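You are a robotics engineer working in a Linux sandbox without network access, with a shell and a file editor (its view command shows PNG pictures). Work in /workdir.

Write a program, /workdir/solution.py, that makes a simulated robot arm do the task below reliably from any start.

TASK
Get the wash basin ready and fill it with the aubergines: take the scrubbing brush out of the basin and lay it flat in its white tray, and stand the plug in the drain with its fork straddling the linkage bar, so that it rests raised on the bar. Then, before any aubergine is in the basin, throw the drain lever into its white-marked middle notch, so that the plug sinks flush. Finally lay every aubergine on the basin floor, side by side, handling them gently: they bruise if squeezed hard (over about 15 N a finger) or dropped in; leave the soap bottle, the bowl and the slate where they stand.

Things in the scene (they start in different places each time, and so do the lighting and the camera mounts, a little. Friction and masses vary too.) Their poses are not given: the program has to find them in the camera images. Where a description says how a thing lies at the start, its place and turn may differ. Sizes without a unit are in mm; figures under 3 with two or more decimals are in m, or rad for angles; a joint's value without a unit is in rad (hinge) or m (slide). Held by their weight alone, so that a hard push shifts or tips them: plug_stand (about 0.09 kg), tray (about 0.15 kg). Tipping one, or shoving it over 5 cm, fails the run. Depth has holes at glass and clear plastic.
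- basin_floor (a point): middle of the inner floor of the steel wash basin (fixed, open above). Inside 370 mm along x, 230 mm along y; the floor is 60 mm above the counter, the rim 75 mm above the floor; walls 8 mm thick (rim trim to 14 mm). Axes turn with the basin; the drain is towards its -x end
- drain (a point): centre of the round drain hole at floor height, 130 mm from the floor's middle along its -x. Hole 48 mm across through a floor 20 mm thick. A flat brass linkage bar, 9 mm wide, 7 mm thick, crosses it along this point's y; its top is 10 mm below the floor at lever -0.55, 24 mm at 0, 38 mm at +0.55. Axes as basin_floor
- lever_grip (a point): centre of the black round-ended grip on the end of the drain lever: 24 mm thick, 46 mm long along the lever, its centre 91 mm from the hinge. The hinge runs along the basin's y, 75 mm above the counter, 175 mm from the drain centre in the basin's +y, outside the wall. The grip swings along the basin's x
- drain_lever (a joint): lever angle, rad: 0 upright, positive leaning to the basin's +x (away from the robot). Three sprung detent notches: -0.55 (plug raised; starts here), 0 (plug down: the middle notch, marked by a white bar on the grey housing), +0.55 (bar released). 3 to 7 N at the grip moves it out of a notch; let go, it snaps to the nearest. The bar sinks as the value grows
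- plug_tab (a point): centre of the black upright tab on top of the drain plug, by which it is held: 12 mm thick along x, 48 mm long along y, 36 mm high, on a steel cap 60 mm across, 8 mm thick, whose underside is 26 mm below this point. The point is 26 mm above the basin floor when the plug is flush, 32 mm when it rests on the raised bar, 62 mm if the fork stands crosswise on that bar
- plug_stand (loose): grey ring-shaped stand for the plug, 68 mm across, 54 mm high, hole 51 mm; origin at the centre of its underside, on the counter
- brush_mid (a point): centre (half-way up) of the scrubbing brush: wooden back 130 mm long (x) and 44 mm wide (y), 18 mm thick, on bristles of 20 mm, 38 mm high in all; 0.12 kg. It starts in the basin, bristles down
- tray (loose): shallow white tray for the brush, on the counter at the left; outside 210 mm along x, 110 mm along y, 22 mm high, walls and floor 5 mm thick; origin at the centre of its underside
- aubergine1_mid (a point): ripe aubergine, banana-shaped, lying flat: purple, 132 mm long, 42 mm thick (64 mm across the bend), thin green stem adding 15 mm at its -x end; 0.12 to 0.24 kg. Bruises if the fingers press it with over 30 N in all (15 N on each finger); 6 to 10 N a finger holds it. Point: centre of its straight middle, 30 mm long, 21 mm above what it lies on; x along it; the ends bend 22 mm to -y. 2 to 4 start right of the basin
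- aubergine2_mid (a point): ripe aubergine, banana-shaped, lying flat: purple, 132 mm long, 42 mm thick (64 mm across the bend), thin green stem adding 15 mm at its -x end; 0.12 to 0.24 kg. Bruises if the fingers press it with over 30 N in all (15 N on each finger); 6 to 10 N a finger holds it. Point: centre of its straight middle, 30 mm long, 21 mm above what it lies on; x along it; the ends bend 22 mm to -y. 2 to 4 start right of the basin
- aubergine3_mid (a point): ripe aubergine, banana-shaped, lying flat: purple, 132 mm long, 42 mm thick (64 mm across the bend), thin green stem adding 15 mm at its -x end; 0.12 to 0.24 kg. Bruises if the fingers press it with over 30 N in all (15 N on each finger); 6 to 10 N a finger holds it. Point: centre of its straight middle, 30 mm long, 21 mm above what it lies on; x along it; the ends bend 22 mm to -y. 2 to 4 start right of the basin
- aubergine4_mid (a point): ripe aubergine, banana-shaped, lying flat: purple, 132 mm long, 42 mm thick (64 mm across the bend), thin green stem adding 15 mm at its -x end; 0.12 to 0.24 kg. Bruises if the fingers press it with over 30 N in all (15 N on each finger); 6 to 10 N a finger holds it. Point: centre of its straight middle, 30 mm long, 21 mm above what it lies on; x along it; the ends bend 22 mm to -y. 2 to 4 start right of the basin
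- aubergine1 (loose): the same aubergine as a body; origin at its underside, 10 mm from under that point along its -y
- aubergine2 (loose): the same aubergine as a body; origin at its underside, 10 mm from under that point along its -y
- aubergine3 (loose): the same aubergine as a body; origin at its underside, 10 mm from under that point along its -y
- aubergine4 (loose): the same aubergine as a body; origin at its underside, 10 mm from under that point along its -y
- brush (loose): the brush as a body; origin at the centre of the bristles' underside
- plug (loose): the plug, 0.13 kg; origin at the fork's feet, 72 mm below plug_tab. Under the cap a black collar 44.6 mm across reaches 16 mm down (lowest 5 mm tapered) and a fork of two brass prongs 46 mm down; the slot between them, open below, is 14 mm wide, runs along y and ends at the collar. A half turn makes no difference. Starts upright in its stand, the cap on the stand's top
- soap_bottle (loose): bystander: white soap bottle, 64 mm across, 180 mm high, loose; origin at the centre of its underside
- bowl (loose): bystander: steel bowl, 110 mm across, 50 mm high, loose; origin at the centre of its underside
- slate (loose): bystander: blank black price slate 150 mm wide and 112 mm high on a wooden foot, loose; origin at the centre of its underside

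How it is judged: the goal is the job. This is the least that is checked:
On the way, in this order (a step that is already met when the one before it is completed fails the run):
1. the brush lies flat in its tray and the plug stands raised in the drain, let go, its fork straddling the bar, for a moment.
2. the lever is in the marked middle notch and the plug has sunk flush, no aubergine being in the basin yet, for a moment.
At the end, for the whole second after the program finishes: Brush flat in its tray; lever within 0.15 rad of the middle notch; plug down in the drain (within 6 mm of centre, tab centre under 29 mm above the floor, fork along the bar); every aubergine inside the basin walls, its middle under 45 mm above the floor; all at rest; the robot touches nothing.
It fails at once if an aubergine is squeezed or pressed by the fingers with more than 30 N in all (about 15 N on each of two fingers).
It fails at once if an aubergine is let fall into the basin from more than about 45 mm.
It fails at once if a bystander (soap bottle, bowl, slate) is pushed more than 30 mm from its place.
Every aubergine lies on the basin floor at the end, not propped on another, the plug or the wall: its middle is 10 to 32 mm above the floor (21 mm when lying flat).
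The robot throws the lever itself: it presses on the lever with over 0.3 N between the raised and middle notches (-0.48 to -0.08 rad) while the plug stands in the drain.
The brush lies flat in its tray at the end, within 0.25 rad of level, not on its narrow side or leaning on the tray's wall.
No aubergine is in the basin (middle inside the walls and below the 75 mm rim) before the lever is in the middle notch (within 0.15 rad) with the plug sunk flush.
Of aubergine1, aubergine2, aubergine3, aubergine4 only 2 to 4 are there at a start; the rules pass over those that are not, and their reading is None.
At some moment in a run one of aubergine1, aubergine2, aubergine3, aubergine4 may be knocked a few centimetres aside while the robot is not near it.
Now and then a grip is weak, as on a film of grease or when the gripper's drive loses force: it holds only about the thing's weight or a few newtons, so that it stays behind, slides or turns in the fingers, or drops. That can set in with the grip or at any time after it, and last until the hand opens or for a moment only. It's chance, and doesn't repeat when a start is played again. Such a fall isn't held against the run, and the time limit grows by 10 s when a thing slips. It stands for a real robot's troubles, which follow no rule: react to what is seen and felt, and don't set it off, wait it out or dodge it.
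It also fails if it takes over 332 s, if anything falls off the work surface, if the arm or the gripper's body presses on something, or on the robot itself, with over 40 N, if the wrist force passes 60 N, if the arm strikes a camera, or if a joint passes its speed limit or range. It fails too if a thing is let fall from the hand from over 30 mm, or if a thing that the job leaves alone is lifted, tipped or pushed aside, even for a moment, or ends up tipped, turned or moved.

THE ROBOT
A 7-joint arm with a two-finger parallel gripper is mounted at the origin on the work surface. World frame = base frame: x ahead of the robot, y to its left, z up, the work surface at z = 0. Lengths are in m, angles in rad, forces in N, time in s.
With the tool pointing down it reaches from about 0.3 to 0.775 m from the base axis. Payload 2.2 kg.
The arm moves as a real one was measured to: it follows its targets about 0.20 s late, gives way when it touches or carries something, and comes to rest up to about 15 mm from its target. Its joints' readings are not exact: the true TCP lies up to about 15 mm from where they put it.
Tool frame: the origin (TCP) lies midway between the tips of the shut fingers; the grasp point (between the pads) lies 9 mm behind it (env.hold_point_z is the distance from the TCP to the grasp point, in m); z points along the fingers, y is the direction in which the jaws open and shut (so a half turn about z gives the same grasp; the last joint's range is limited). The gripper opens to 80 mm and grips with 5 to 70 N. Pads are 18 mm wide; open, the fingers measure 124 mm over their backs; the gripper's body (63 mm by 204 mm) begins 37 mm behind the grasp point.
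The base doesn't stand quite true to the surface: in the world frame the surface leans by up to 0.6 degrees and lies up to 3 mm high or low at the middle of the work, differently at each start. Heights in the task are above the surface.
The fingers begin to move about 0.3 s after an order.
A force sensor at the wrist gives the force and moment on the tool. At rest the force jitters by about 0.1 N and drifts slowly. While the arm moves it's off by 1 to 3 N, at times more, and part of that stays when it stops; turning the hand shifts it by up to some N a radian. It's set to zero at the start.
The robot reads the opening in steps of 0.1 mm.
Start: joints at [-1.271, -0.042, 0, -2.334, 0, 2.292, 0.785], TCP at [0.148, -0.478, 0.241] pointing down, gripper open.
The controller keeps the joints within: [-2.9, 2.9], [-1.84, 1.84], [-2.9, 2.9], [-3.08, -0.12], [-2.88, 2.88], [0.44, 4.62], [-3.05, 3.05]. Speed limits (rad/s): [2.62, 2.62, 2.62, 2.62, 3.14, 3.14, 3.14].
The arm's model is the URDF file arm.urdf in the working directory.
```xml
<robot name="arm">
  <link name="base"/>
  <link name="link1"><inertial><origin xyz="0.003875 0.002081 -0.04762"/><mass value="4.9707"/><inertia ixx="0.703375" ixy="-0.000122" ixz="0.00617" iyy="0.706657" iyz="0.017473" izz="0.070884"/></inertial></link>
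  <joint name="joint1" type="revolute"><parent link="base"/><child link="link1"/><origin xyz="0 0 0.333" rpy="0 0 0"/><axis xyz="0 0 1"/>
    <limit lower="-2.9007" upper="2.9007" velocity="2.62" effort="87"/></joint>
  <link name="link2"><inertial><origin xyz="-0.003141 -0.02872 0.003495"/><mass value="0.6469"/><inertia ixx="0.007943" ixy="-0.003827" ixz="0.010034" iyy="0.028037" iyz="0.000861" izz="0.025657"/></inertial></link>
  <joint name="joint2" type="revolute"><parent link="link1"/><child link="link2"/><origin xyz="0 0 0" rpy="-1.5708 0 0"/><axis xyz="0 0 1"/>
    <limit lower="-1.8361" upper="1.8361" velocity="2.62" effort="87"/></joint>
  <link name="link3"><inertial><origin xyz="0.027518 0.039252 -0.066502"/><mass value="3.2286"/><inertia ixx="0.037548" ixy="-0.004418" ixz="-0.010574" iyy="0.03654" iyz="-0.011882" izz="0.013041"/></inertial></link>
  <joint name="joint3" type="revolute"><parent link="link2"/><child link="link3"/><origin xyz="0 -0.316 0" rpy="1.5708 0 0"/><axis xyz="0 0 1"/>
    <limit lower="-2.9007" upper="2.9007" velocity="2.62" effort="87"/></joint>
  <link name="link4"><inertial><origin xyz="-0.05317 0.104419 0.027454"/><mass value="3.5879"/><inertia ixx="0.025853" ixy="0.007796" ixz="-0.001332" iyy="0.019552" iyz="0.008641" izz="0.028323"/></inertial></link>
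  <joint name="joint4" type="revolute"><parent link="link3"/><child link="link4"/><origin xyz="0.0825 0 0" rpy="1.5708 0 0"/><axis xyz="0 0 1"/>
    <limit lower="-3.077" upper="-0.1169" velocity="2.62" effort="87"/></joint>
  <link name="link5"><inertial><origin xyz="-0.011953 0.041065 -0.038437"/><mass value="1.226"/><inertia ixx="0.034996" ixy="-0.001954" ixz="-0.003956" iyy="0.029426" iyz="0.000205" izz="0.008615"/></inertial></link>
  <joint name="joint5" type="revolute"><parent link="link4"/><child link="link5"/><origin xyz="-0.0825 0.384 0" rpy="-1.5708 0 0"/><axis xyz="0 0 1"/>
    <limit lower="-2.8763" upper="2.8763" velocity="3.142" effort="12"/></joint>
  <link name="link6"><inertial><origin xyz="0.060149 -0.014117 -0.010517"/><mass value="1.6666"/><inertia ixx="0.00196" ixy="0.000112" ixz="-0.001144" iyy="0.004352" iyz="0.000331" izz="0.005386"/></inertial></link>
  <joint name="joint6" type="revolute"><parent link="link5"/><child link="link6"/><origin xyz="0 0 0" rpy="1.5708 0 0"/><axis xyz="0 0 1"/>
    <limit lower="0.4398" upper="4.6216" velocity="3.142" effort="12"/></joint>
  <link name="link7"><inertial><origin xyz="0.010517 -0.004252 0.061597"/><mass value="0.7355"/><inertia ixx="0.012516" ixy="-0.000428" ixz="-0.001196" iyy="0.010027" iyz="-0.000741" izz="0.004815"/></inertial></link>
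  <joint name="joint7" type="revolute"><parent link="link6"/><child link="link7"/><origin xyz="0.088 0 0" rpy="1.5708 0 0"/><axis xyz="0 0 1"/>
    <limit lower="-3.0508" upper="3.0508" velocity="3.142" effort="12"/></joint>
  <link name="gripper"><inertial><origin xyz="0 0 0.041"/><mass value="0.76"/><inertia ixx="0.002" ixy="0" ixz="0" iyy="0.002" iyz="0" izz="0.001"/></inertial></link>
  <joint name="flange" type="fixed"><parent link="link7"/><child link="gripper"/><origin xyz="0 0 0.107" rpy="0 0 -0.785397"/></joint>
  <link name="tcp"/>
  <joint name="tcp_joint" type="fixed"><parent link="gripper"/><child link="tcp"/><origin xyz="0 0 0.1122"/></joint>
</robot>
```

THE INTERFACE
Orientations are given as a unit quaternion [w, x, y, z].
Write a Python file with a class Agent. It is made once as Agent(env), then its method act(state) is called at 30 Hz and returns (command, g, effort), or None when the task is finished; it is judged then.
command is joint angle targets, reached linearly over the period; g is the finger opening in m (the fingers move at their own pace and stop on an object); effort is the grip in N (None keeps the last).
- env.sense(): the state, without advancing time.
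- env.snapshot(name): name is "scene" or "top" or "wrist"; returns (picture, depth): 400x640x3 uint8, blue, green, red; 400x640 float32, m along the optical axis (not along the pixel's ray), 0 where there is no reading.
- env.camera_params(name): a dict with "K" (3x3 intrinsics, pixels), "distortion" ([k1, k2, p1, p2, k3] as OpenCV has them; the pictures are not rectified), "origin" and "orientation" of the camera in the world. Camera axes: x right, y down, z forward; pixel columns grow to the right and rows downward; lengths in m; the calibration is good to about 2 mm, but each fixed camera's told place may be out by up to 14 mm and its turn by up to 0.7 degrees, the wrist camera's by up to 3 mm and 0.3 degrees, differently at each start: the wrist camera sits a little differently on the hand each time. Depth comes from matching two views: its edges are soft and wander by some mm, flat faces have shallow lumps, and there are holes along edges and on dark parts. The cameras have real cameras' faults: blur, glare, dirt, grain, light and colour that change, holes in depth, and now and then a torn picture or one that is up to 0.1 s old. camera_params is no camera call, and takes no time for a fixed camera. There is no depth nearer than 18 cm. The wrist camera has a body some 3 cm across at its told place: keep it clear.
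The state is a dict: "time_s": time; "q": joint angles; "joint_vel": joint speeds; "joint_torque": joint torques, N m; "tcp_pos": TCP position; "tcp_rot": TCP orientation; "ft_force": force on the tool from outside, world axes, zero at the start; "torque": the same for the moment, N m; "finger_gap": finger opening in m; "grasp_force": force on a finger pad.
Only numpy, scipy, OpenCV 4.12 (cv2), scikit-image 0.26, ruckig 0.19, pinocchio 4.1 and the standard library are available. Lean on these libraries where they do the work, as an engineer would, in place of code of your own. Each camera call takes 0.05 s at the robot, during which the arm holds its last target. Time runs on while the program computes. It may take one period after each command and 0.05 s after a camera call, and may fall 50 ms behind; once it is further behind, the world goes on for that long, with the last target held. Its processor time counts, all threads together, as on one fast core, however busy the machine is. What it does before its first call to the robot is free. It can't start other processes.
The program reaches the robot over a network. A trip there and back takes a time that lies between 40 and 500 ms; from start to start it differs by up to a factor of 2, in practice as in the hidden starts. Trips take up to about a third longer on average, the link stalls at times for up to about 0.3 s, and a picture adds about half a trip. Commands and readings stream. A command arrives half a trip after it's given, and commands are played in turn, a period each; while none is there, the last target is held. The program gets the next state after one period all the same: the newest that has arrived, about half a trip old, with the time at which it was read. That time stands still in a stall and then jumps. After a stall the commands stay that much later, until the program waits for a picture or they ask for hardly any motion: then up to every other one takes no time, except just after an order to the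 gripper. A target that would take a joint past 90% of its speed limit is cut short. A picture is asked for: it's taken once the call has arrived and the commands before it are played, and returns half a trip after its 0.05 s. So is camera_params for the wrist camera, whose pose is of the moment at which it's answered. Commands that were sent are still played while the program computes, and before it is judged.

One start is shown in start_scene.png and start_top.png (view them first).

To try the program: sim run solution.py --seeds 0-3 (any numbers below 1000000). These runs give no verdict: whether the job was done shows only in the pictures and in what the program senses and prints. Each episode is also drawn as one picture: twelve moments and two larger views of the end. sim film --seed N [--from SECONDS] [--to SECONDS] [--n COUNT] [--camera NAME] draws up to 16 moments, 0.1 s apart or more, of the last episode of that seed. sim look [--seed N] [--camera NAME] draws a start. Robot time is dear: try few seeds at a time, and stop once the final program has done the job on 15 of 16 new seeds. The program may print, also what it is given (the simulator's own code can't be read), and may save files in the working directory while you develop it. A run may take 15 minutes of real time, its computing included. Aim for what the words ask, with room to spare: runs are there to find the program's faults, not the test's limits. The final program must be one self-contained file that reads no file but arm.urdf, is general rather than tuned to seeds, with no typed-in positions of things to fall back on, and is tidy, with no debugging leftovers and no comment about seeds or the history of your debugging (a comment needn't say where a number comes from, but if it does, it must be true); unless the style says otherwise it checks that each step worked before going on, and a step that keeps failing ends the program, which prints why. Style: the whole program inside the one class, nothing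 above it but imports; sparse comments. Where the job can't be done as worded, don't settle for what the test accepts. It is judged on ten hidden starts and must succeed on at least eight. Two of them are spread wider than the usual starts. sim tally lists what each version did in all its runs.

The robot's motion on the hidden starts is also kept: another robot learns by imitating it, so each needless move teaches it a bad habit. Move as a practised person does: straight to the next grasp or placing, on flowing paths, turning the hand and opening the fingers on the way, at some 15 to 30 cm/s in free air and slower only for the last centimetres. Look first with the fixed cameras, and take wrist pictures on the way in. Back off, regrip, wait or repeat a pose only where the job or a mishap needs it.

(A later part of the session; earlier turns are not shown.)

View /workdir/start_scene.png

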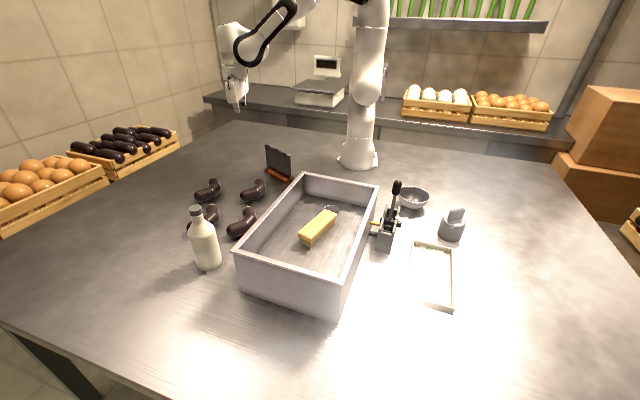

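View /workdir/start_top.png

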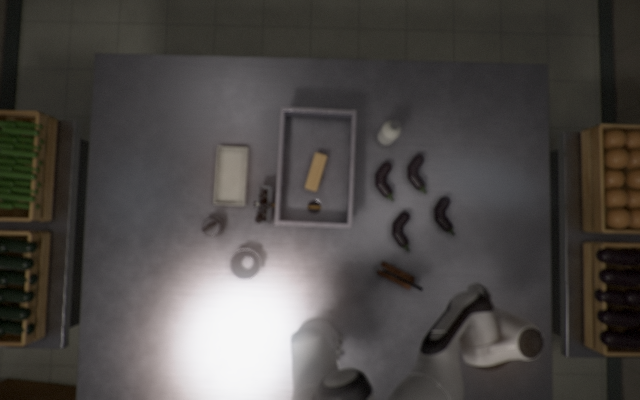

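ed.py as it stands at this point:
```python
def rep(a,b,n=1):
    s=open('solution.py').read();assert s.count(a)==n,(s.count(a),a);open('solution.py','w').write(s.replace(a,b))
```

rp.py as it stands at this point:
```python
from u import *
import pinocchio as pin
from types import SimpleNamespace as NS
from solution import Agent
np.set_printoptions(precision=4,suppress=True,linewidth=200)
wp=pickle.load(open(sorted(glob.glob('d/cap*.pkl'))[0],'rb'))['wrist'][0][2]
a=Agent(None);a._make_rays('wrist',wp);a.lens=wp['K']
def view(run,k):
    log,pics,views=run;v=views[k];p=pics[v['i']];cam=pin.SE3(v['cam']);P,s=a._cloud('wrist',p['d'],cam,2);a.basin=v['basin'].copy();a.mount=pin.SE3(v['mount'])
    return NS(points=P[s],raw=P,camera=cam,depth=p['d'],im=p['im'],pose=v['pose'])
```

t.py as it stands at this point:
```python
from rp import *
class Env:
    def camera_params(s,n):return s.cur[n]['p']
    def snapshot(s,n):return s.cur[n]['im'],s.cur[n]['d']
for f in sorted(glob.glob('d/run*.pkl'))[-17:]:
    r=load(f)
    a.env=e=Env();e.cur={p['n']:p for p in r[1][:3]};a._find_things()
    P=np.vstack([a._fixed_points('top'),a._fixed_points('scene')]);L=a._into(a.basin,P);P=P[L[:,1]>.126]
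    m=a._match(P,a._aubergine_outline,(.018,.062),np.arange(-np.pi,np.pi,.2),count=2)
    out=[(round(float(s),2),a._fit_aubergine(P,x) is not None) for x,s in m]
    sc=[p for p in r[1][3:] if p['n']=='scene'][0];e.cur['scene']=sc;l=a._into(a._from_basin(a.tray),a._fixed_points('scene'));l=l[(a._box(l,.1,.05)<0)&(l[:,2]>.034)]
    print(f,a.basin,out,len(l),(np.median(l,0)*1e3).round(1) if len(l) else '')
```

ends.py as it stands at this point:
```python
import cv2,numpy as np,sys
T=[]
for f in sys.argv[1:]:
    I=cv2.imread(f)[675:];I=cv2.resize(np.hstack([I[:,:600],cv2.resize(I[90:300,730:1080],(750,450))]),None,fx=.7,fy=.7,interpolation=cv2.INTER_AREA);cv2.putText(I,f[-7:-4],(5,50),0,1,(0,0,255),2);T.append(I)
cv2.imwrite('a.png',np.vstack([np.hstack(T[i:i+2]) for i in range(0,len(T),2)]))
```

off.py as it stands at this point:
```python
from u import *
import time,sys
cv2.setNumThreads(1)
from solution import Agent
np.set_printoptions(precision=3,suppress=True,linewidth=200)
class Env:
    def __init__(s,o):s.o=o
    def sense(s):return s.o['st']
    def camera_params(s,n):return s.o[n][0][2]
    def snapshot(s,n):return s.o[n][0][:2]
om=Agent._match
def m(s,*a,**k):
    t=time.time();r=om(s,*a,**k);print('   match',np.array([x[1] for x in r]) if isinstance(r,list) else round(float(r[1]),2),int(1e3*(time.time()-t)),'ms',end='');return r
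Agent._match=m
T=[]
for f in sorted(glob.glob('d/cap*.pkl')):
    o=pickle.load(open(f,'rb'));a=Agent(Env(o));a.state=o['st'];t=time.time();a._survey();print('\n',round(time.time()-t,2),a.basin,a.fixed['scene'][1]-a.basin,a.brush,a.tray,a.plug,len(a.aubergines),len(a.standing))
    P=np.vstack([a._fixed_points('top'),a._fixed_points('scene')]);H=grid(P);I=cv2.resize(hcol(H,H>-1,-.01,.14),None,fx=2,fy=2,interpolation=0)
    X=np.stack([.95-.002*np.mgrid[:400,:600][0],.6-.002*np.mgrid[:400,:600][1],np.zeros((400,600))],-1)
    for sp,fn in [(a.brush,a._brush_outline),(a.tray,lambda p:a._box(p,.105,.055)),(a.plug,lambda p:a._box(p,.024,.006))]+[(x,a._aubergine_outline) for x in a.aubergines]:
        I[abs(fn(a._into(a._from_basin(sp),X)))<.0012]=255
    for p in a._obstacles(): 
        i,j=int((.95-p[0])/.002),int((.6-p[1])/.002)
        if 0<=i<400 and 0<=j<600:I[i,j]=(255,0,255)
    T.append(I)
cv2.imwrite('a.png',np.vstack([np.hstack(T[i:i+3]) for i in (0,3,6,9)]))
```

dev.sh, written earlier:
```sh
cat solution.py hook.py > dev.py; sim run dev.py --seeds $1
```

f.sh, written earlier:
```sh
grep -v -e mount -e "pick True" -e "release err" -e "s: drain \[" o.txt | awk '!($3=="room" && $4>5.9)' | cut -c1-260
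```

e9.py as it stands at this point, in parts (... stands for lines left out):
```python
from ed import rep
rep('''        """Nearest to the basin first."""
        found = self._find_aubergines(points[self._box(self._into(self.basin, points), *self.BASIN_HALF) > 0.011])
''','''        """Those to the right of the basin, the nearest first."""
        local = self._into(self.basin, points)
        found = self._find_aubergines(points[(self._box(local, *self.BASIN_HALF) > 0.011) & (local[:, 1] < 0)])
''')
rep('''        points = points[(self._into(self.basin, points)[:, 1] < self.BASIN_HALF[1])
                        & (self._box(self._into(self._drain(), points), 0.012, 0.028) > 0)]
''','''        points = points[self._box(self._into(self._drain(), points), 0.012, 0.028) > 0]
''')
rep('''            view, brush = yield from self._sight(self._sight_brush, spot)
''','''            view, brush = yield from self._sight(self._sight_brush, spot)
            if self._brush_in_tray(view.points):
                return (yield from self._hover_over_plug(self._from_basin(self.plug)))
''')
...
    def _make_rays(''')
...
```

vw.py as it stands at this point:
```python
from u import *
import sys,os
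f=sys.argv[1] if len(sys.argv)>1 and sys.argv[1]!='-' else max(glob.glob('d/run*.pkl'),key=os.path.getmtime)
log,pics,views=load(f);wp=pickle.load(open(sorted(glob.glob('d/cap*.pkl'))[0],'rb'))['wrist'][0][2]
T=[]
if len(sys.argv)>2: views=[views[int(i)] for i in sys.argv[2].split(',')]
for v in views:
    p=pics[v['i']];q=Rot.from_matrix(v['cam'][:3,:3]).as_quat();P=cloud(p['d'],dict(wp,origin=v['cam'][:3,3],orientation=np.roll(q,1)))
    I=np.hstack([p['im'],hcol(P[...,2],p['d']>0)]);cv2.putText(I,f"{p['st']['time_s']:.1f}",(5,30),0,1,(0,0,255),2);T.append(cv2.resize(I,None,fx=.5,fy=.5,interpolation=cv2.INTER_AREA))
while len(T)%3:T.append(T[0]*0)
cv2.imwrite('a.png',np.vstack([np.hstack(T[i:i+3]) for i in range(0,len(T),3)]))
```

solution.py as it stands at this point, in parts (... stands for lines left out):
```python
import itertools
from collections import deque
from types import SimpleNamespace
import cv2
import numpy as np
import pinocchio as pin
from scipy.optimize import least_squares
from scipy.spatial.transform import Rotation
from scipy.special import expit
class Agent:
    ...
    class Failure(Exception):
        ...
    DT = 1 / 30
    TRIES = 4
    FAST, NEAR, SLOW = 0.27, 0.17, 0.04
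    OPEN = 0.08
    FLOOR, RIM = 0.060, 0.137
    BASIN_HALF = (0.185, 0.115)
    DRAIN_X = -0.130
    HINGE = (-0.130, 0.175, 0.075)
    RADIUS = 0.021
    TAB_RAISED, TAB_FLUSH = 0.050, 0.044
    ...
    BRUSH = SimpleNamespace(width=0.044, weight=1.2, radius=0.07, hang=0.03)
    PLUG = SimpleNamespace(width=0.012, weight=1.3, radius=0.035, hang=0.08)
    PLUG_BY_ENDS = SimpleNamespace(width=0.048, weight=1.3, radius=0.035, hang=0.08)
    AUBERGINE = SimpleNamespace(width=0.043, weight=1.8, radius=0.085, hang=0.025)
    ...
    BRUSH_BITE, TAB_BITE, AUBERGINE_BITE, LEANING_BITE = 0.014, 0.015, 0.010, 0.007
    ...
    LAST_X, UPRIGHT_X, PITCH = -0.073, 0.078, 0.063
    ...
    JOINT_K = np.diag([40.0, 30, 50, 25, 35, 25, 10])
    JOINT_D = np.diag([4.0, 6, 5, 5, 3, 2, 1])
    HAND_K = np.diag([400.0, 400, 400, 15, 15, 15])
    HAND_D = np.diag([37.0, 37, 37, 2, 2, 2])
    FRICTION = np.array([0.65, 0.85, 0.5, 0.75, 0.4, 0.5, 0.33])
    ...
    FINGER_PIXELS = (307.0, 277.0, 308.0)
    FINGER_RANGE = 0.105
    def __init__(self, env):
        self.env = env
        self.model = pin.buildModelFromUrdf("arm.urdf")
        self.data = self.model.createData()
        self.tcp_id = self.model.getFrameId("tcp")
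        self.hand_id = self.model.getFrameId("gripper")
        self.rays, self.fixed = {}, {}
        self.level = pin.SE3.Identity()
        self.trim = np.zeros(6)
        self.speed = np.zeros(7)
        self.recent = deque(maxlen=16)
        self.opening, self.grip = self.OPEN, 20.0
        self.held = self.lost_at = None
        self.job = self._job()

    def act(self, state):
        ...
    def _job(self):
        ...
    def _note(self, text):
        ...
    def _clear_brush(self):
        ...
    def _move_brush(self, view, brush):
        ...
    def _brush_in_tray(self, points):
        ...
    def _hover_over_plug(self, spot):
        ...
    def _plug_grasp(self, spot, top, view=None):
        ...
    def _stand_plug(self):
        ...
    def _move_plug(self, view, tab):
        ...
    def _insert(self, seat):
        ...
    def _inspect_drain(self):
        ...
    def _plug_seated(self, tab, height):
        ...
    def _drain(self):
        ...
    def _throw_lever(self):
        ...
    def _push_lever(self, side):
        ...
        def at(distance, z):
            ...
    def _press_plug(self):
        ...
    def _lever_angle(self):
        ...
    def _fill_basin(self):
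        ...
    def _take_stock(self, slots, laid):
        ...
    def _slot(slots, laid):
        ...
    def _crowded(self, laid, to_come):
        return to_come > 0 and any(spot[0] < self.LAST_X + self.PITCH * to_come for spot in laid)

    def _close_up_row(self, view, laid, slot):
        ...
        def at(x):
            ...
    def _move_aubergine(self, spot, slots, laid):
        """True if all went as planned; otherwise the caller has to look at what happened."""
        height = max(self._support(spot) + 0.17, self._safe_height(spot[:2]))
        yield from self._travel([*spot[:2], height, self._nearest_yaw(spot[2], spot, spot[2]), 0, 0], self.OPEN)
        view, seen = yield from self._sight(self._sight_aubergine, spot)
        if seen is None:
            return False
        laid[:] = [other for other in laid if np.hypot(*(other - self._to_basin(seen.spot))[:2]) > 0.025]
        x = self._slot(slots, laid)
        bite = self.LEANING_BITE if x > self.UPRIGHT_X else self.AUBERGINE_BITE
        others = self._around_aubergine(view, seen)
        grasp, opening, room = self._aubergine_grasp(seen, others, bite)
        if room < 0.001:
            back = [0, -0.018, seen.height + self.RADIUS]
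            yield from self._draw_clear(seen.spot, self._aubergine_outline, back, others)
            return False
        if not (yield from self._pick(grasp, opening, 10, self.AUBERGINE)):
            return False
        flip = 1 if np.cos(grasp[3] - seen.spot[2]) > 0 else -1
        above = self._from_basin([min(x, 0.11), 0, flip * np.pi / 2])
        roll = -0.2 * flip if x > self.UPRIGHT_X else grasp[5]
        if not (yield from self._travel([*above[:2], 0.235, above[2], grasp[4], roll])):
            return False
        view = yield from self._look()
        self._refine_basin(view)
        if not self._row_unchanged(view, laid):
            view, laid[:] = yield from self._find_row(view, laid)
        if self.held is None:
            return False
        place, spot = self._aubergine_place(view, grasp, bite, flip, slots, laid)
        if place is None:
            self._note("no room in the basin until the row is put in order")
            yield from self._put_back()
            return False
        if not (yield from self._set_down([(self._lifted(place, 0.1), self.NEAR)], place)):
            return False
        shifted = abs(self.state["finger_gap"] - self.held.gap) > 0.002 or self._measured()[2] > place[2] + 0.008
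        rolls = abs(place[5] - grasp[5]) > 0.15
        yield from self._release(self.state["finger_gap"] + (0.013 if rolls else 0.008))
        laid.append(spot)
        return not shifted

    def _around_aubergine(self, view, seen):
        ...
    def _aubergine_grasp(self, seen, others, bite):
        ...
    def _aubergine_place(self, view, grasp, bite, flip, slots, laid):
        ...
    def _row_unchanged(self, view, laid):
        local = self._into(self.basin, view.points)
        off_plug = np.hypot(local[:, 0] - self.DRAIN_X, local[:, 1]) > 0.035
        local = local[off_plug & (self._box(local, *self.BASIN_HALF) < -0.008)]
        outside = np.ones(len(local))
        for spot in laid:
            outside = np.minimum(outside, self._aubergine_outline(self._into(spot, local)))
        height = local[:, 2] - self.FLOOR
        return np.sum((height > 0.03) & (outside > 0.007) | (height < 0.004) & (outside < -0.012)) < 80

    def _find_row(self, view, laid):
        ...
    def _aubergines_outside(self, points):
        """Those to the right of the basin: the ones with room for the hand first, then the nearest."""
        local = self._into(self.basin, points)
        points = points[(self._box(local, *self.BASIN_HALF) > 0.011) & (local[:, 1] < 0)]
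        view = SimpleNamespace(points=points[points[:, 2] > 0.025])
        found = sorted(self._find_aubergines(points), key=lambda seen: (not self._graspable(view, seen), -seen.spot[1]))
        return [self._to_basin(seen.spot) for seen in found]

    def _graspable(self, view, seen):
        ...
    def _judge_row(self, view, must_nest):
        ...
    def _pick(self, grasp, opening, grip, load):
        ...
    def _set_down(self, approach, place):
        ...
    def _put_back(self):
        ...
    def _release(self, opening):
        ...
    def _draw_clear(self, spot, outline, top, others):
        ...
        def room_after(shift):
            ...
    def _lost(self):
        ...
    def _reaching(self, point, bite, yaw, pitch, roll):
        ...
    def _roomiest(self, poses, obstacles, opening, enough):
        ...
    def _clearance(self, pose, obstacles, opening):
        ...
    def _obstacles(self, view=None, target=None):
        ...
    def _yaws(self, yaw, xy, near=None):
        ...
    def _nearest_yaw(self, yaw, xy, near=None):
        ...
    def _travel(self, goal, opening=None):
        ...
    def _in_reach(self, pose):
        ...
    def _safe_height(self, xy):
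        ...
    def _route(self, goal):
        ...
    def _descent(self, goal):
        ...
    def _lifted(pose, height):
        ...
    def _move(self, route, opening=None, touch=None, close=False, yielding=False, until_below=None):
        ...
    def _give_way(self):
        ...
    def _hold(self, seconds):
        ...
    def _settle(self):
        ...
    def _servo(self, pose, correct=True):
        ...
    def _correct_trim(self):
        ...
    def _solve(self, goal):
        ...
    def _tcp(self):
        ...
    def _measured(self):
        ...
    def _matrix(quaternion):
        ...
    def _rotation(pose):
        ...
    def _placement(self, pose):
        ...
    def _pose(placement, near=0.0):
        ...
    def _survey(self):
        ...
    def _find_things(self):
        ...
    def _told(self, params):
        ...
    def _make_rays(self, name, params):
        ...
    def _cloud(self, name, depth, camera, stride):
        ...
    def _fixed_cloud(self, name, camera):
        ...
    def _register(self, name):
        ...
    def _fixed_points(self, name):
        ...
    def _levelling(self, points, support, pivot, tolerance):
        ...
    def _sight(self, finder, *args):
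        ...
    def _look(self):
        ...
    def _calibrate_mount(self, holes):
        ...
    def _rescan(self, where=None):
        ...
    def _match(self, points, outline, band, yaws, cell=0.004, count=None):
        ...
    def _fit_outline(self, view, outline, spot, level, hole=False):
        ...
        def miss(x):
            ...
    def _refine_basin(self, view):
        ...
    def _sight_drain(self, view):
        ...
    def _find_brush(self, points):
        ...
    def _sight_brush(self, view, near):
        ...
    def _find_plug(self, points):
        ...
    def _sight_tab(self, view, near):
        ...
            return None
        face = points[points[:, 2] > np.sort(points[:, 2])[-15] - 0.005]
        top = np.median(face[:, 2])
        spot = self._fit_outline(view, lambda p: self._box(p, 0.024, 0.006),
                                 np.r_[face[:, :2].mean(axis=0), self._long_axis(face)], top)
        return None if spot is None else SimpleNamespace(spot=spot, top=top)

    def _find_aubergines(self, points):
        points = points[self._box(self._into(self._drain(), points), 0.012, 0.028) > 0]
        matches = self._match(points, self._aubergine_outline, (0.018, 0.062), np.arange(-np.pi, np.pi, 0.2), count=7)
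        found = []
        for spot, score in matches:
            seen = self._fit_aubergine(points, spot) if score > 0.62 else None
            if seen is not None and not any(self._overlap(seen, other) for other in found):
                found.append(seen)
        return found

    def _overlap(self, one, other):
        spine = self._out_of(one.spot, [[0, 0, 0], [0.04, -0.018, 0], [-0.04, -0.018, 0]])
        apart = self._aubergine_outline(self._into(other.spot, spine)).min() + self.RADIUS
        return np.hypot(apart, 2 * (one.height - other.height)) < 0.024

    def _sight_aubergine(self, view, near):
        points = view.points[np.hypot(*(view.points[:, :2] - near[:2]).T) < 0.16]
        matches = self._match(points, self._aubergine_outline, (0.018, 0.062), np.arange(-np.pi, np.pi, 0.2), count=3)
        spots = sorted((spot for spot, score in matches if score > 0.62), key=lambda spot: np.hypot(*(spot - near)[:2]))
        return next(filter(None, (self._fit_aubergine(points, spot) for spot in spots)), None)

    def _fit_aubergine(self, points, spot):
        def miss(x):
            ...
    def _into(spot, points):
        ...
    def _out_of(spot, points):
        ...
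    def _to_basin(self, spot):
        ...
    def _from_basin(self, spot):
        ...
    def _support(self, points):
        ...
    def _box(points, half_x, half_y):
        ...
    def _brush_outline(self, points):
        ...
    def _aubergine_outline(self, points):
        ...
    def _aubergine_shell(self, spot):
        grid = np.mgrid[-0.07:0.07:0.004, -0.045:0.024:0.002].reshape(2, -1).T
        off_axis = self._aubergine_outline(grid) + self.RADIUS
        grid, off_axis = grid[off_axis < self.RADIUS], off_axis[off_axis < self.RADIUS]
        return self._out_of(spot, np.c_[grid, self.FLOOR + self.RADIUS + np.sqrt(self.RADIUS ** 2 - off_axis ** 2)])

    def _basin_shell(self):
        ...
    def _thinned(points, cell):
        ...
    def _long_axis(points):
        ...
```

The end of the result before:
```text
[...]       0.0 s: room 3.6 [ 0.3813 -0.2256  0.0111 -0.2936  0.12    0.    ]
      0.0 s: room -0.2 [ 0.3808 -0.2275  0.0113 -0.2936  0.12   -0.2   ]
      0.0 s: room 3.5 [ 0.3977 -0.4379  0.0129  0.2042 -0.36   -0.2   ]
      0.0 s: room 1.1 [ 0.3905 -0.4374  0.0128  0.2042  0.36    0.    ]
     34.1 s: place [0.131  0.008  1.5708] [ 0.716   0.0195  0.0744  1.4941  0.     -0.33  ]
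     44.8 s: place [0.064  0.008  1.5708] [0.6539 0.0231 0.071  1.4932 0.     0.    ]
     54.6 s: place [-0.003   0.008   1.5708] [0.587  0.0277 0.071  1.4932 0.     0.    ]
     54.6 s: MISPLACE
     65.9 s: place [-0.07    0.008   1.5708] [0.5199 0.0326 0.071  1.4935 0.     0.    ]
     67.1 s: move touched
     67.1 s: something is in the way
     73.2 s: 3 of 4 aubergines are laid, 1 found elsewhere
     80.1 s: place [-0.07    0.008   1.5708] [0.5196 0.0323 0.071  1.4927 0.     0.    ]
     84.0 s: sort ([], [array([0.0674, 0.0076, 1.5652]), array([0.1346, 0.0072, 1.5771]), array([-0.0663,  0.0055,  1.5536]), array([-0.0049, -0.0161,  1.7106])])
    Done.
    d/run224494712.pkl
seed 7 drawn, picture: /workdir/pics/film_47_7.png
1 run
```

```bash
cd /workdir; cat > e11.py <<'E'
from ed import rep
rep('''        above = self._from_basin([min(x, 0.11), 0, flip * np.pi / 2])
''','''        # From a little short of the slot the camera sees the row past the aubergine in the hand.
        above = self._from_basin([min(x, 0.11), -0.035 * flip, flip * np.pi / 2])
''')
rep("(outside < -0.012)) < 80","(outside < -0.009)) < 80")
rep('''        points = points[(self._box(local, *self.BASIN_HALF) > 0.011) & (local[:, 1] < 0)]
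        view = SimpleNamespace(points=points[points[:, 2] > 0.025])
        found = sorted(self._find_aubergines(points), key=lambda seen: (not self._graspable(view, seen), -seen.spot[1]))
''','''        found = self._find_aubergines(points[(self._box(local, *self.BASIN_HALF) > 0.011) & (local[:, 1] < 0)])
        if len(found) > 1:
            view = SimpleNamespace(points=np.vstack([self._aubergine_shell(seen.spot) for seen in found]))
            found.sort(key=lambda seen: (not self._graspable(view, seen), -seen.spot[1]))
''')
rep("        return self._out_of(spot, np.c_[grid, self.FLOOR + self.RADIUS + np.sqrt(self.RADIUS ** 2 - off_axis ** 2)])",
"        height = self._support(spot) + self.RADIUS + np.sqrt(self.RADIUS ** 2 - off_axis ** 2)\n        return self._out_of(spot, np.c_[grid, height])")
E
python3 e11.py
t(){ (cat solution.py hook.py inj3.py; echo "$2") > dev.py; sim run dev.py --seeds $1 >o.txt; sh f.sh | grep -v -e "tab (" -e lever; }
t 7 "PLAN={3:(-.035,-.025,-.15)}"
cat > t.py <<'E'
from rp import *
import os
r=load(max(glob.glob('d/run*.pkl'),key=os.path.getmtime))
for k in range(len(r[2])):
    v=view(r,k)
    if k>5 and a._support(v.pose[:3]):
        L=a._into(a.basin,v.points);L=L[(np.hypot(L[:,0]+.13,L[:,1])>.035)&(a._box(L,.185,.115)<-.008)];h=L[:,2]-.06
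        n={6:0,8:1,10:2,12:3}.get(k)
        if n is None:continue
        o=np.ones(len(L))
        for x in [.131,.064,-.003][:n]:o=np.minimum(o,a._aubergine_outline(a._into([x,.008,np.pi/2],L)))
        print(k,((h>.03)&(o>.007)).sum(),((h<.004)&(o<-.009)).sum())
E
python3 t.py; python3 vw.py - 6,8,10,12,13,14
```

View /workdir/a.png

```text
seed 7: ran (98.59 s, 0.71 s of it while the program computed)
  peaks (forces smoothed over 0.04 s; joint_speed as a share of its limit): {'wrist_N': 9.62, 'joint_speed': 0.47}
  printed:
     35.2 s: place [0.131  0.008  1.5708] [ 0.7162  0.0192  0.0744  1.4947  0.     -0.33  ]
     45.1 s: place [0.064  0.008  1.5708] [0.6542 0.0228 0.071  1.4928 0.     0.    ]
     55.7 s: place [-0.003   0.008   1.5708] [0.5872 0.0275 0.071  1.4934 0.     0.    ]
     55.7 s: MISPLACE
     66.7 s: the aubergines in the basin have moved
     67.8 s: place None None
     67.8 s: no room in the basin until the row is put in order
     76.8 s: sort ([], [array([-0.0352, -0.0174,  1.4324]), array([0.0665, 0.0058, 1.5795]), array([0.1335, 0.0065, 1.5915])])
     76.8 s: pushing the row together
     84.0 s: sort ([], [array([0.1337, 0.0068, 1.5944]), array([ 0.0084, -0.01  ,  1.8179]), array([0.0662, 0.0064, 1.5688])])
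     84.0 s: 3 of 4 aubergines are laid, 1 found elsewhere
     92.8 s: place [-0.07    0.008   1.5708] [0.52   0.0321 0.071  1.4935 0.     0.    ]
     96.8 s: sort ([], [array([-0.0667,  0.0073,  1.5695]), array([0.1346, 0.0068, 1.5939]), array([ 0.0089, -0.0098,  1.8158]), array([0.0669, 0.006 , 1.5751])])
    Done.
    d/run224635334.pkl
seed 7 drawn, picture: /workdir/pics/film_48_7.png
1 run
6 0 0
8 0 0
10 0 2
12 0 558
```

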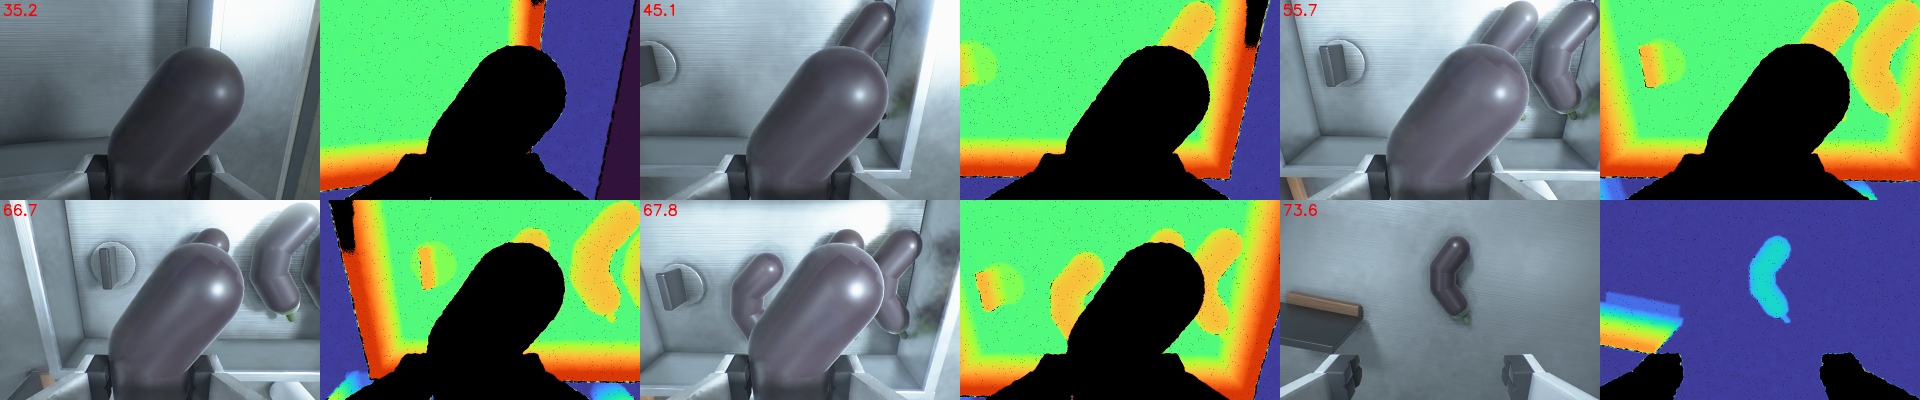

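```bash
cd /workdir; cat > e12.py <<'E'
from ed import rep
rep("        self.held = self.lost_at = None\n","        self.held = self.lost_at = None\n        self.cramped = False\n")
rep('''        return to_come > 0 and any(spot[0] < self.LAST_X + self.PITCH * to_come for spot in laid)
''','''        return to_come > 0 and any(self.cramped or spot[0] < self.LAST_X + self.PITCH * to_come for spot in laid)
''')
rep('''        if place is None:
''','''        self.cramped = place is None
        if self.cramped:
''')
E
python3 e12.py; python3 -m pyflakes solution.py 2>/dev/null; sim run solution.py --seeds 200-207 | grep -v drawn; python3 ends.py $(ls pics/film_*_20[0-7].png)
```

View /workdir/a.png

```text
seed 200: ran (59.19 s, 0.12 s of it while the program computed)
  peaks (forces smoothed over 0.04 s; joint_speed as a share of its limit): {'wrist_N': 9.66, 'joint_speed': 0.55}
  printed:
    Done.
seed 201: ran (71.58 s, 0.14 s of it while the program computed)
  peaks (forces smoothed over 0.04 s; joint_speed as a share of its limit): {'wrist_N': 10.2, 'joint_speed': 0.72}
  printed:
     64.3 s: the aubergines in the basin have moved
    Done.
seed 202: ran (49.11 s, 0.12 s of it while the program computed)
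  peaks (forces smoothed over 0.04 s; joint_speed as a share of its limit): {'wrist_N': 10.82, 'joint_speed': 0.72}
  printed:
    Done.
seed 203: ran (92.16 s, 0.24 s of it while the program computed)
  peaks (forces smoothed over 0.04 s; joint_speed as a share of its limit): {'wrist_N': 9.45, 'joint_speed': 0.5}
  printed:
     43.6 s: it slipped from the fingers
     48.4 s: 1 of 4 aubergines are laid, 2 found elsewhere
     62.4 s: no room for the jaws; sliding it clear
     67.4 s: 2 of 4 aubergines are laid, 2 found elsewhere
    Done.
seed 204: ran (76.34 s, 0.25 s of it while the program computed)
  peaks (forces smoothed over 0.04 s; joint_speed as a share of its limit): {'wrist_N': 9.3, 'joint_speed': 0.38}
  printed:
     31.9 s: it slipped from the fingers
     33.8 s: 0 of 4 aubergines are laid, 4 found elsewhere
    Done.
seed 205: ran (50.42 s, 0.1 s of it while the program computed)
  peaks (forces smoothed over 0.04 s; joint_speed as a share of its limit): {'wrist_N': 9.21, 'joint_speed': 0.58}
  printed:
    Done.
seed 206: ran (85.63 s, 0.13 s of it while the program computed)
  peaks (forces smoothed over 0.04 s; joint_speed as a share of its limit): {'wrist_N': 9.8, 'joint_speed': 0.58}
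  printed:
     41.4 s: it slipped from the fingers
     43.2 s: 1 of 4 aubergines are laid, 3 found elsewhere
     70.0 s: the aubergines in the basin have moved
     75.3 s: 3 of 4 aubergines are laid, 0 found elsewhere
     76.3 s: 3 of 4 aubergines are laid, 0 found elsewhere
     77.3 s: 3 of 4 aubergines are laid, 0 found elsewhere
     78.2 s: 3 of 4 aubergines are laid, 0 found elsewhere
     79.2 s: 3 of 4 aubergines are laid, 0 found elsewhere
     80.1 s: 3 of 4 aubergines are laid, 0 found elsewhere
     81.1 s: 3 of 4 aubergines are laid, 0 found elsewhere
     82.0 s: 3 of 4 aubergines are laid, 0 found elsewhere
     83.0 s: 3 of 4 aubergines are laid, 0 found elsewhere
     84.0 s: 3 of 4 aubergines are laid, 0 found elsewhere
    Stopped: could not lay every aubergine on the basin floor
seed 207: ran (61.93 s, 0.12 s of it while the program computed)
  peaks (forces smoothed over 0.04 s; joint_speed as a share of its limit): {'wrist_N': 10.12, 'joint_speed': 0.44}
  printed:
     18.5 s: the plug is caught 28 mm up
    Done.
8 run
```

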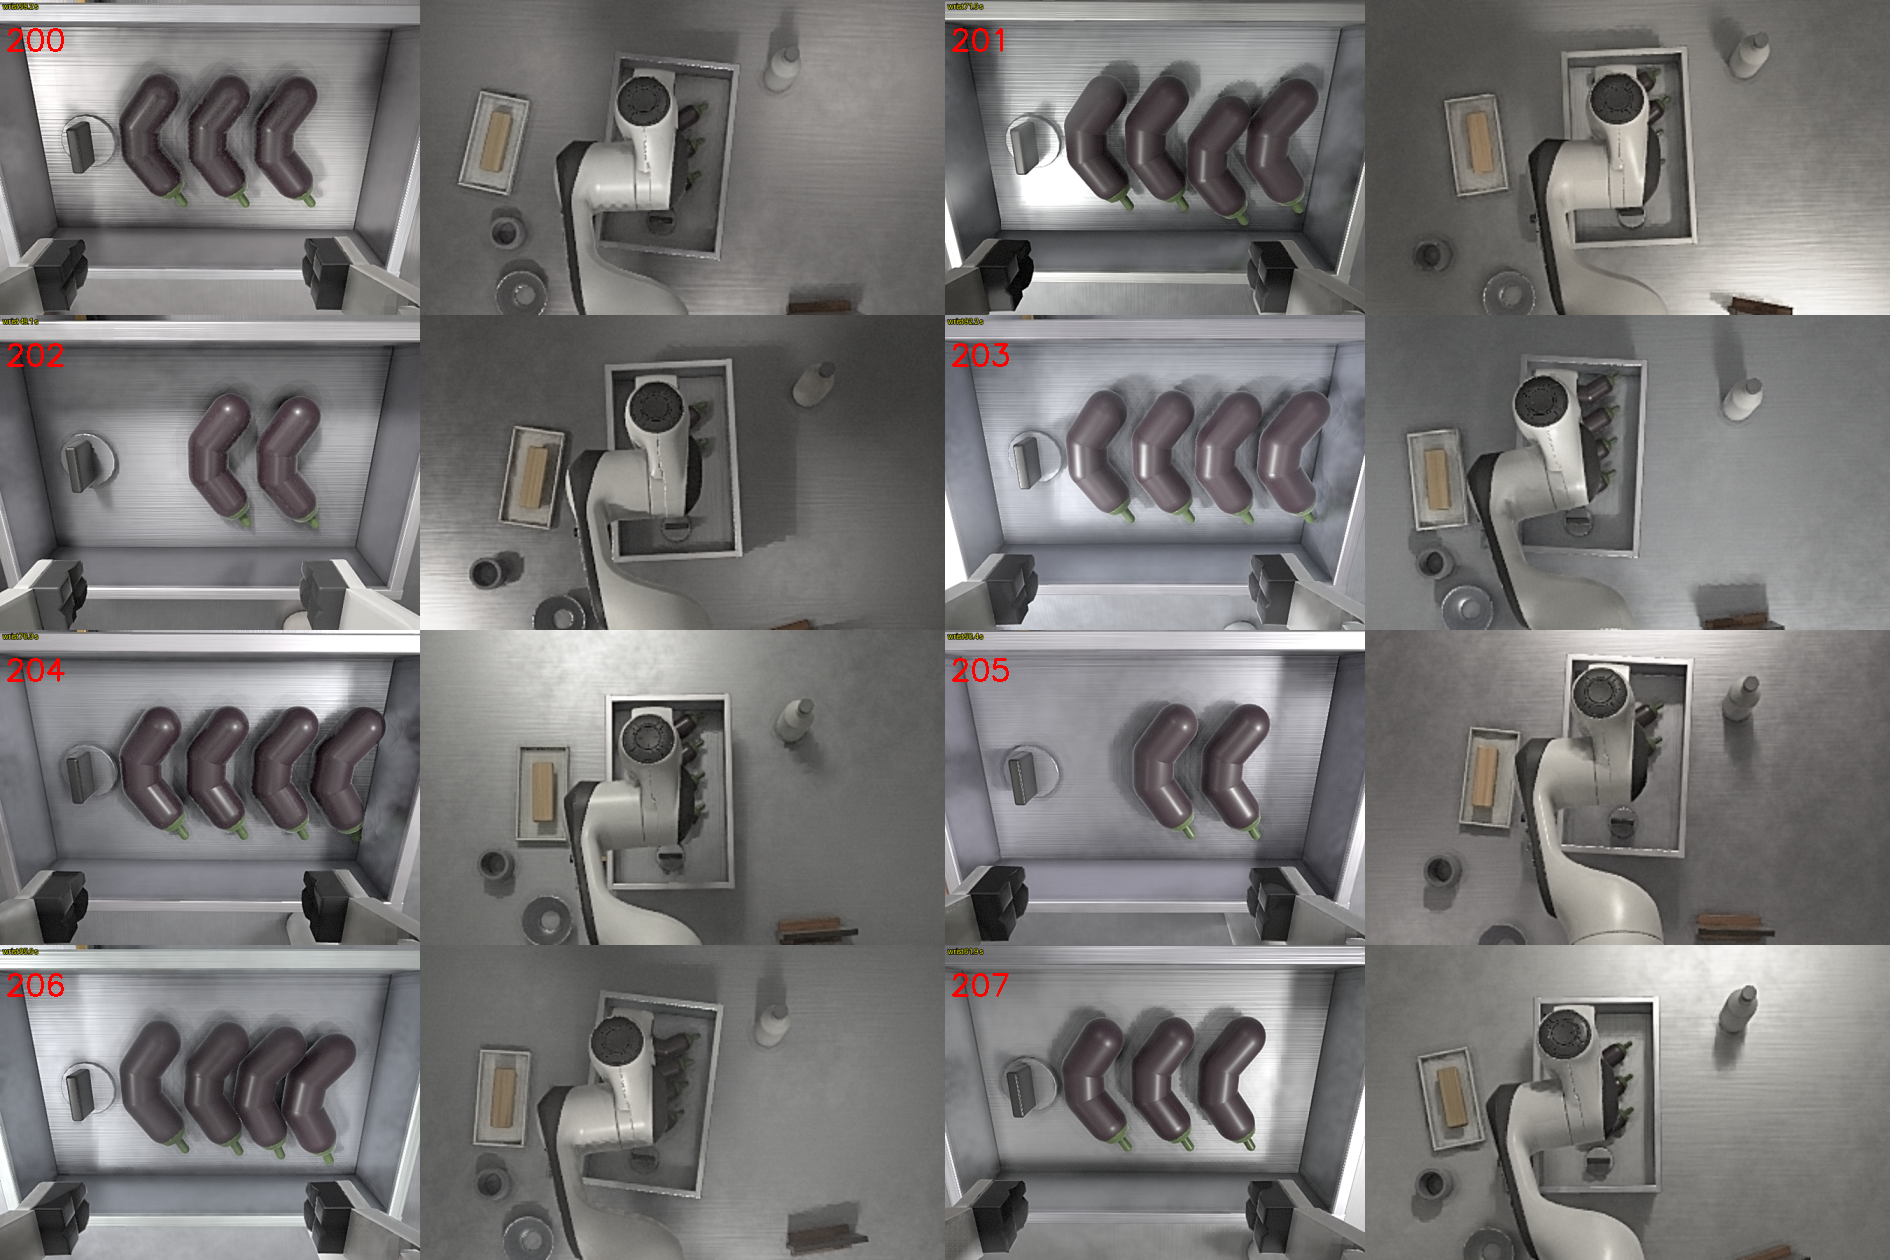

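```bash
cd /workdir; cat > e13.py <<'E'
s=open('solution.py').read()
i=s.index('    def _find_aubergines');j=s.index('    def _overlap')
s=s[:i]+'''    def _match_aubergines(self, points, count):
        matches = self._match(points, self._aubergine_outline, (0.018, 0.062), np.arange(-np.pi, np.pi, 0.2), count=count)
        return [spot for spot, score in matches if score > 0.62]

    def _find_aubergines(self, points):
        """Each one found is flattened out of the points, which frees the outline of its neighbours."""
        points = points[self._box(self._into(self._drain(), points), 0.012, 0.028) > 0]
        rest, found = points.copy(), []
        while len(found) < 5:
            fits = filter(None, (self._fit_aubergine(points, spot) for spot in self._match_aubergines(rest, 3)))
            seen = next((fit for fit in fits if not any(self._overlap(fit, other) for other in found)), None)
            if seen is None:
                break
            found.append(seen)
            local = self._into(seen.spot, rest)
            rest[self._aubergine_outline(local) < 0.001, 2] = self._support(seen.spot)
        return found

'''+s[j:]
i=s.index('        matches = self._match(points, self._aubergine_outline, (0.018, 0.062), np.arange(-np.pi, np.pi, 0.2), count=3)');j=s.index('        return next(filter(None')
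s=s[:i]+'''        spots = sorted(self._match_aubergines(points, 3), key=lambda spot: np.hypot(*(spot - near)[:2]))
'''+s[j:]
s=s.replace('''        matches = self._match(points, self._aubergine_outline, (0.018, 0.062), np.arange(-np.pi, np.pi, 0.2), count=count)
''','''        yaws = np.arange(-np.pi, np.pi, 0.2)
        matches = self._match(points, self._aubergine_outline, (0.018, 0.062), yaws, count=count)
''').replace('''            local = self._into(seen.spot, rest)
            rest[self._aubergine_outline(local) < 0.001, 2]''','''            rest[self._aubergine_outline(self._into(seen.spot, rest)) < 0.001, 2]''')
open('solution.py','w').write(s)
E
python3 e13.py; OMP_NUM_THREADS=1 python3 off.py | grep -v match | awk '{print $1,$(NF-1)}' | xargs
cat > t.py <<'E'
from rp import *
np.set_printoptions(precision=1)
for f in sorted(glob.glob('d/run*.pkl')):
    r=load(f)
    if len(r[0])<1400:continue
    v=view(r,-1);W=a._find_aubergines(v.points[a._support(v.points)>0])
    log=r[0];g=np.array([l['g'] for l in log]);rel=[log[i]['meas'] for i in np.where((g[1:]>0)&(g[:-1]==0))[0] if .06<log[i]['meas'][2]<.085 and abs(log[i]['meas'][5])<.05 and abs(log[i]['meas'][4])<.05]
    D=[min((w.spot[:2]-m[:2] for m in rel),key=np.linalg.norm)*1e3 for w in W] if rel else []
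    print(f,len(W),[d for d in D if np.linalg.norm(d)<7])
E
python3 t.py; sh dev.sh 206,207 > o.txt; grep -v -e room -e "s: place" -e "pick True" o.txt | cut -c1-220
```

```text

d/run222216043.pkl 3 [array([ 1.8, -3.8])]
d/run222332125.pkl 2 [array([ 1.9, -3.6]), array([ 1.7, -2.8])]
d/run222438407.pkl 3 [array([ 2.5, -0.6]), array([-1., -2.])]
d/run222472890.pkl 3 [array([ 1.4, -0.8]), array([ 1.9, -0.1]), array([ 1.9, -1.2])]
d/run222473258.pkl 3 [array([ 0.4, -1.2]), array([1.1, 0.1])]
d/run222654712.pkl 4 [array([ 2.2, -1.3]), array([ 2.2, -2.4]), array([ 2.2, -2.3])]
d/run222672361.pkl 4 [array([ 1.5, -1.6]), array([ 1.7, -1.8]), array([ 2.2, -2.8])]
d/run222781325.pkl 2 [array([ 3.8, -1.7]), array([ 3.1, -3.1])]
d/run222792985.pkl 2 [array([ 1.6, -2.9]), array([ 2.5, -1.3])]
d/run222794539.pkl 3 [array([ 2.9, -1. ]), array([ 4.7, -1.1]), array([ 3., -3.])]
d/run222815558.pkl 4 [array([ 1.9, -0.7]), array([ 1.9, -1.7]), array([ 1.5, -3.9])]
d/run222835030.pkl 2 [array([ 2.5, -2.4])]
d/run222880219.pkl 4 [array([ 1.4, -0.8]), array([ 1.1, -2.1]), array([ 1.3, -2. ])]
d/run223453014.pkl 4 [array([2.9, 0.5]), array([ 2.6, -1.8]), array([ 3. , -1.6])]
d/run223537898.pkl 3 [array([ 2.6, -0.4]), array([ 2.5, -1.9])]
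d/run224393346.pkl 4 [array([ 1.8, -0.7]), array([ 2.1, -1.5]), array([ 2.1, -2.3])]
d/run224494712.pkl 4 [array([ 2.2, -2.1]), array([ 2.3, -2.2])]
d/run224635334.pkl 4 [array([ 1.9, -0.7]), array([ 1.7, -2.9])]
seed 206: ran (69.77 s, 0.41 s of it while the program computed)
  peaks (forces smoothed over 0.04 s; joint_speed as a share of its limit): {'wrist_N': 9.75, 'joint_speed': 0.58}
  printed:
      4.0 s: mount [-1.5698  0.3566 -0.6089]
      9.4 s: release err [0.9 0.5 3.8 1.  0.2 1.1] gap 44.0 dF [-0.2  0.   2.2]
     12.3 s: tab (array([-0.2284,  0.3239,  1.1866]), np.float64(0.0975))
     17.3 s: drain [-0.1303  0.0013  0.    ]
     20.0 s: release err [-0.5 -0.1  1.2 -0.6  0.8 -0.8] gap 11.6 dF [-0.2  0.2  0.3]
     21.9 s: tab (array([-0.13  , -0.0001,  1.5691]), np.float64(0.1095))
     27.1 s: tab (array([-0.1282, -0.0004,  1.5694]), np.float64(0.1034))
     27.1 s: lever -0.04
     35.7 s: release err [ 1.3 -0.1  4.4 -0.6 -1.5 -3.8] gap 42.3 dF [-0.3 -0.1  1. ]
     45.2 s: release err [ 0.6 -0.1  4.3  1.2 -1.8 -2.3] gap 42.3 dF [-0.2  0.3  1.1]
     55.2 s: release err [ 0.4 -0.   3.8  0.5 -0.9 -2.4] gap 41.8 dF [ 0.4  0.6 -0.2]
     65.7 s: release err [ 1.  -0.1  4.1  0.2  0.2 -3.5] gap 41.8 dF [0.  0.  0.9]
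     67.9 s: sort ([], [array([-0.0669,  0.0079,  1.5829]), array([-0.0018,  0.0077,  1.5225]), array([0.0519, 0.0049, 1.4515]), array([ 0.1036, -0.0033,  1.5146])])
    Done.
    d/run224988422.pkl
seed 207: ran (69.62 s, 0.57 s of it while the program computed)
  peaks (forces smoothed over 0.04 s; joint_speed as a share of its limit): {'wrist_N': 11.13, 'joint_speed': 0.44}
  printed:
      3.9 s: mount [-3.4772  1.759   0.9105]
      9.2 s: release err [ 1.4  0.4  5.5 -0.4 -1.1  1.1] gap 43.8 dF [-0.5 -0.8  2.4]
     11.8 s: tab (array([-0.1823,  0.3555,  2.3747]), np.float64(0.0974))
     16.6 s: drain [-0.1306 -0.0011  0.    ]
     18.4 s: move touched
     18.5 s: the plug is caught 29 mm up
     19.8 s: move dropped
     20.4 s: move touched
     20.6 s: the plug is caught 22 mm up
     21.4 s: move dropped
     22.6 s: release err [ 1.   0.1  0.9 -0.7 -1.9  1.9] gap 11.8 dF [ 1.6 -0.4  1.1]
     24.4 s: tab (array([-0.1325, -0.0004,  1.5746]), np.float64(0.1094))
     29.5 s: tab (array([-0.1326,  0.0019,  1.5558]), np.float64(0.1033))
     29.5 s: lever 0.01
     34.7 s: it slipped from the fingers
     35.2 s: move lost
     36.6 s: 0 of 3 aubergines are laid, 3 found elsewhere
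     44.5 s: release err [ 1.4 -0.1  8.1  1.3 -1.1 -6. ] gap 41.7 dF [-0.5 -0.3  3.1]
     54.8 s: release err [ 0.7  0.   4.5 -0.  -0.6 -3.3] gap 41.8 dF [-0.6  0.2  0.9]
     65.7 s: release err [ 0.6  0.   3.9 -0.4 -0.5 -3. ] gap 41.8 dF [ 0.4 -0.2  0.8]
     67.9 s: sort ([], [array([0.0019, 0.008 , 1.5799]), array([0.0714, 0.0074, 1.5761]), array([-0.0679,  0.0082,  1.5817])])
    Done.
    d/run224992356.pkl
seed 206 drawn, picture: /workdir/pics/film_58_206.png
seed 207 drawn, picture: /workdir/pics/film_58_207.png
2 run
Traceback (most recent call last):
  File "/workdir/off.py", line 17, in <module>
    o=pickle.load(open(f,'rb'));a=Agent(Env(o));a.state=o['st'];t=time.time();a._survey();print('\n',round(time.time()-t,2),a.basin,a.fixed['scene'][1]-a.basin,a.brush,a.tray,a.plug,len(a.aubergines),len(a.standing))
                                                                              ~~~~~~~~~^^
  File "/workdir/solution.py", line 778, in _survey
    return self._find_things()
           ~~~~~~~~~~~~~~~~~^^
  File "/workdir/solution.py", line 798, in _find_things
    self.aubergines = self._aubergines_outside(both)
                      ~~~~~~~~~~~~~~~~~~~~~~~~^^^^^^
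  File "/workdir/solution.py", line 453, in _aubergines_outside
    found.sort(key=lambda seen: (not self._graspable(view, seen), -seen.spot[1]))
    ~~~~~~~~~~^^^^^^^^^^^^^^^^^^^^^^^^^^^^^^^^^^^^^^^^^^^^^^^^^^^^^^^^^^^^^^^^^^^
  File "/workdir/solution.py", line 453, in <lambda>
    found.sort(key=lambda seen: (not self._graspable(view, seen), -seen.spot[1]))
                                     ~~~~~~~~~~~~~~~^^^^^^^^^^^^
  File "/workdir/solution.py", line 457, in _graspable
    return self._aubergine_grasp(seen, self._around_aubergine(view, seen), self.AUBERGINE_BITE)[2] > 0.004
           ~~~~~~~~~~~~~~~~~~~~~^^^^^^^^^^^^^^^^^^^^^^^^^^^^^^^^^^^^^^^^^^^^^^^^^^^^^^^^^^^^^^^
  File "/workdir/solution.py", line 396, in _aubergine_grasp
    for yaw in self._yaws(seen.spot[2], seen.spot) for lean in leans)
               ~~~~~~~~~~^^^^^^^^^^^^^^^^^^^^^^^^^
  File "/workdir/solution.py", line 583, in _yaws
    near = self.pose[3] if near is None else near
           ^^^^^^^^^
AttributeError: 'Agent' object has no attribute 'pose'. Did you mean: '_pose'?
```

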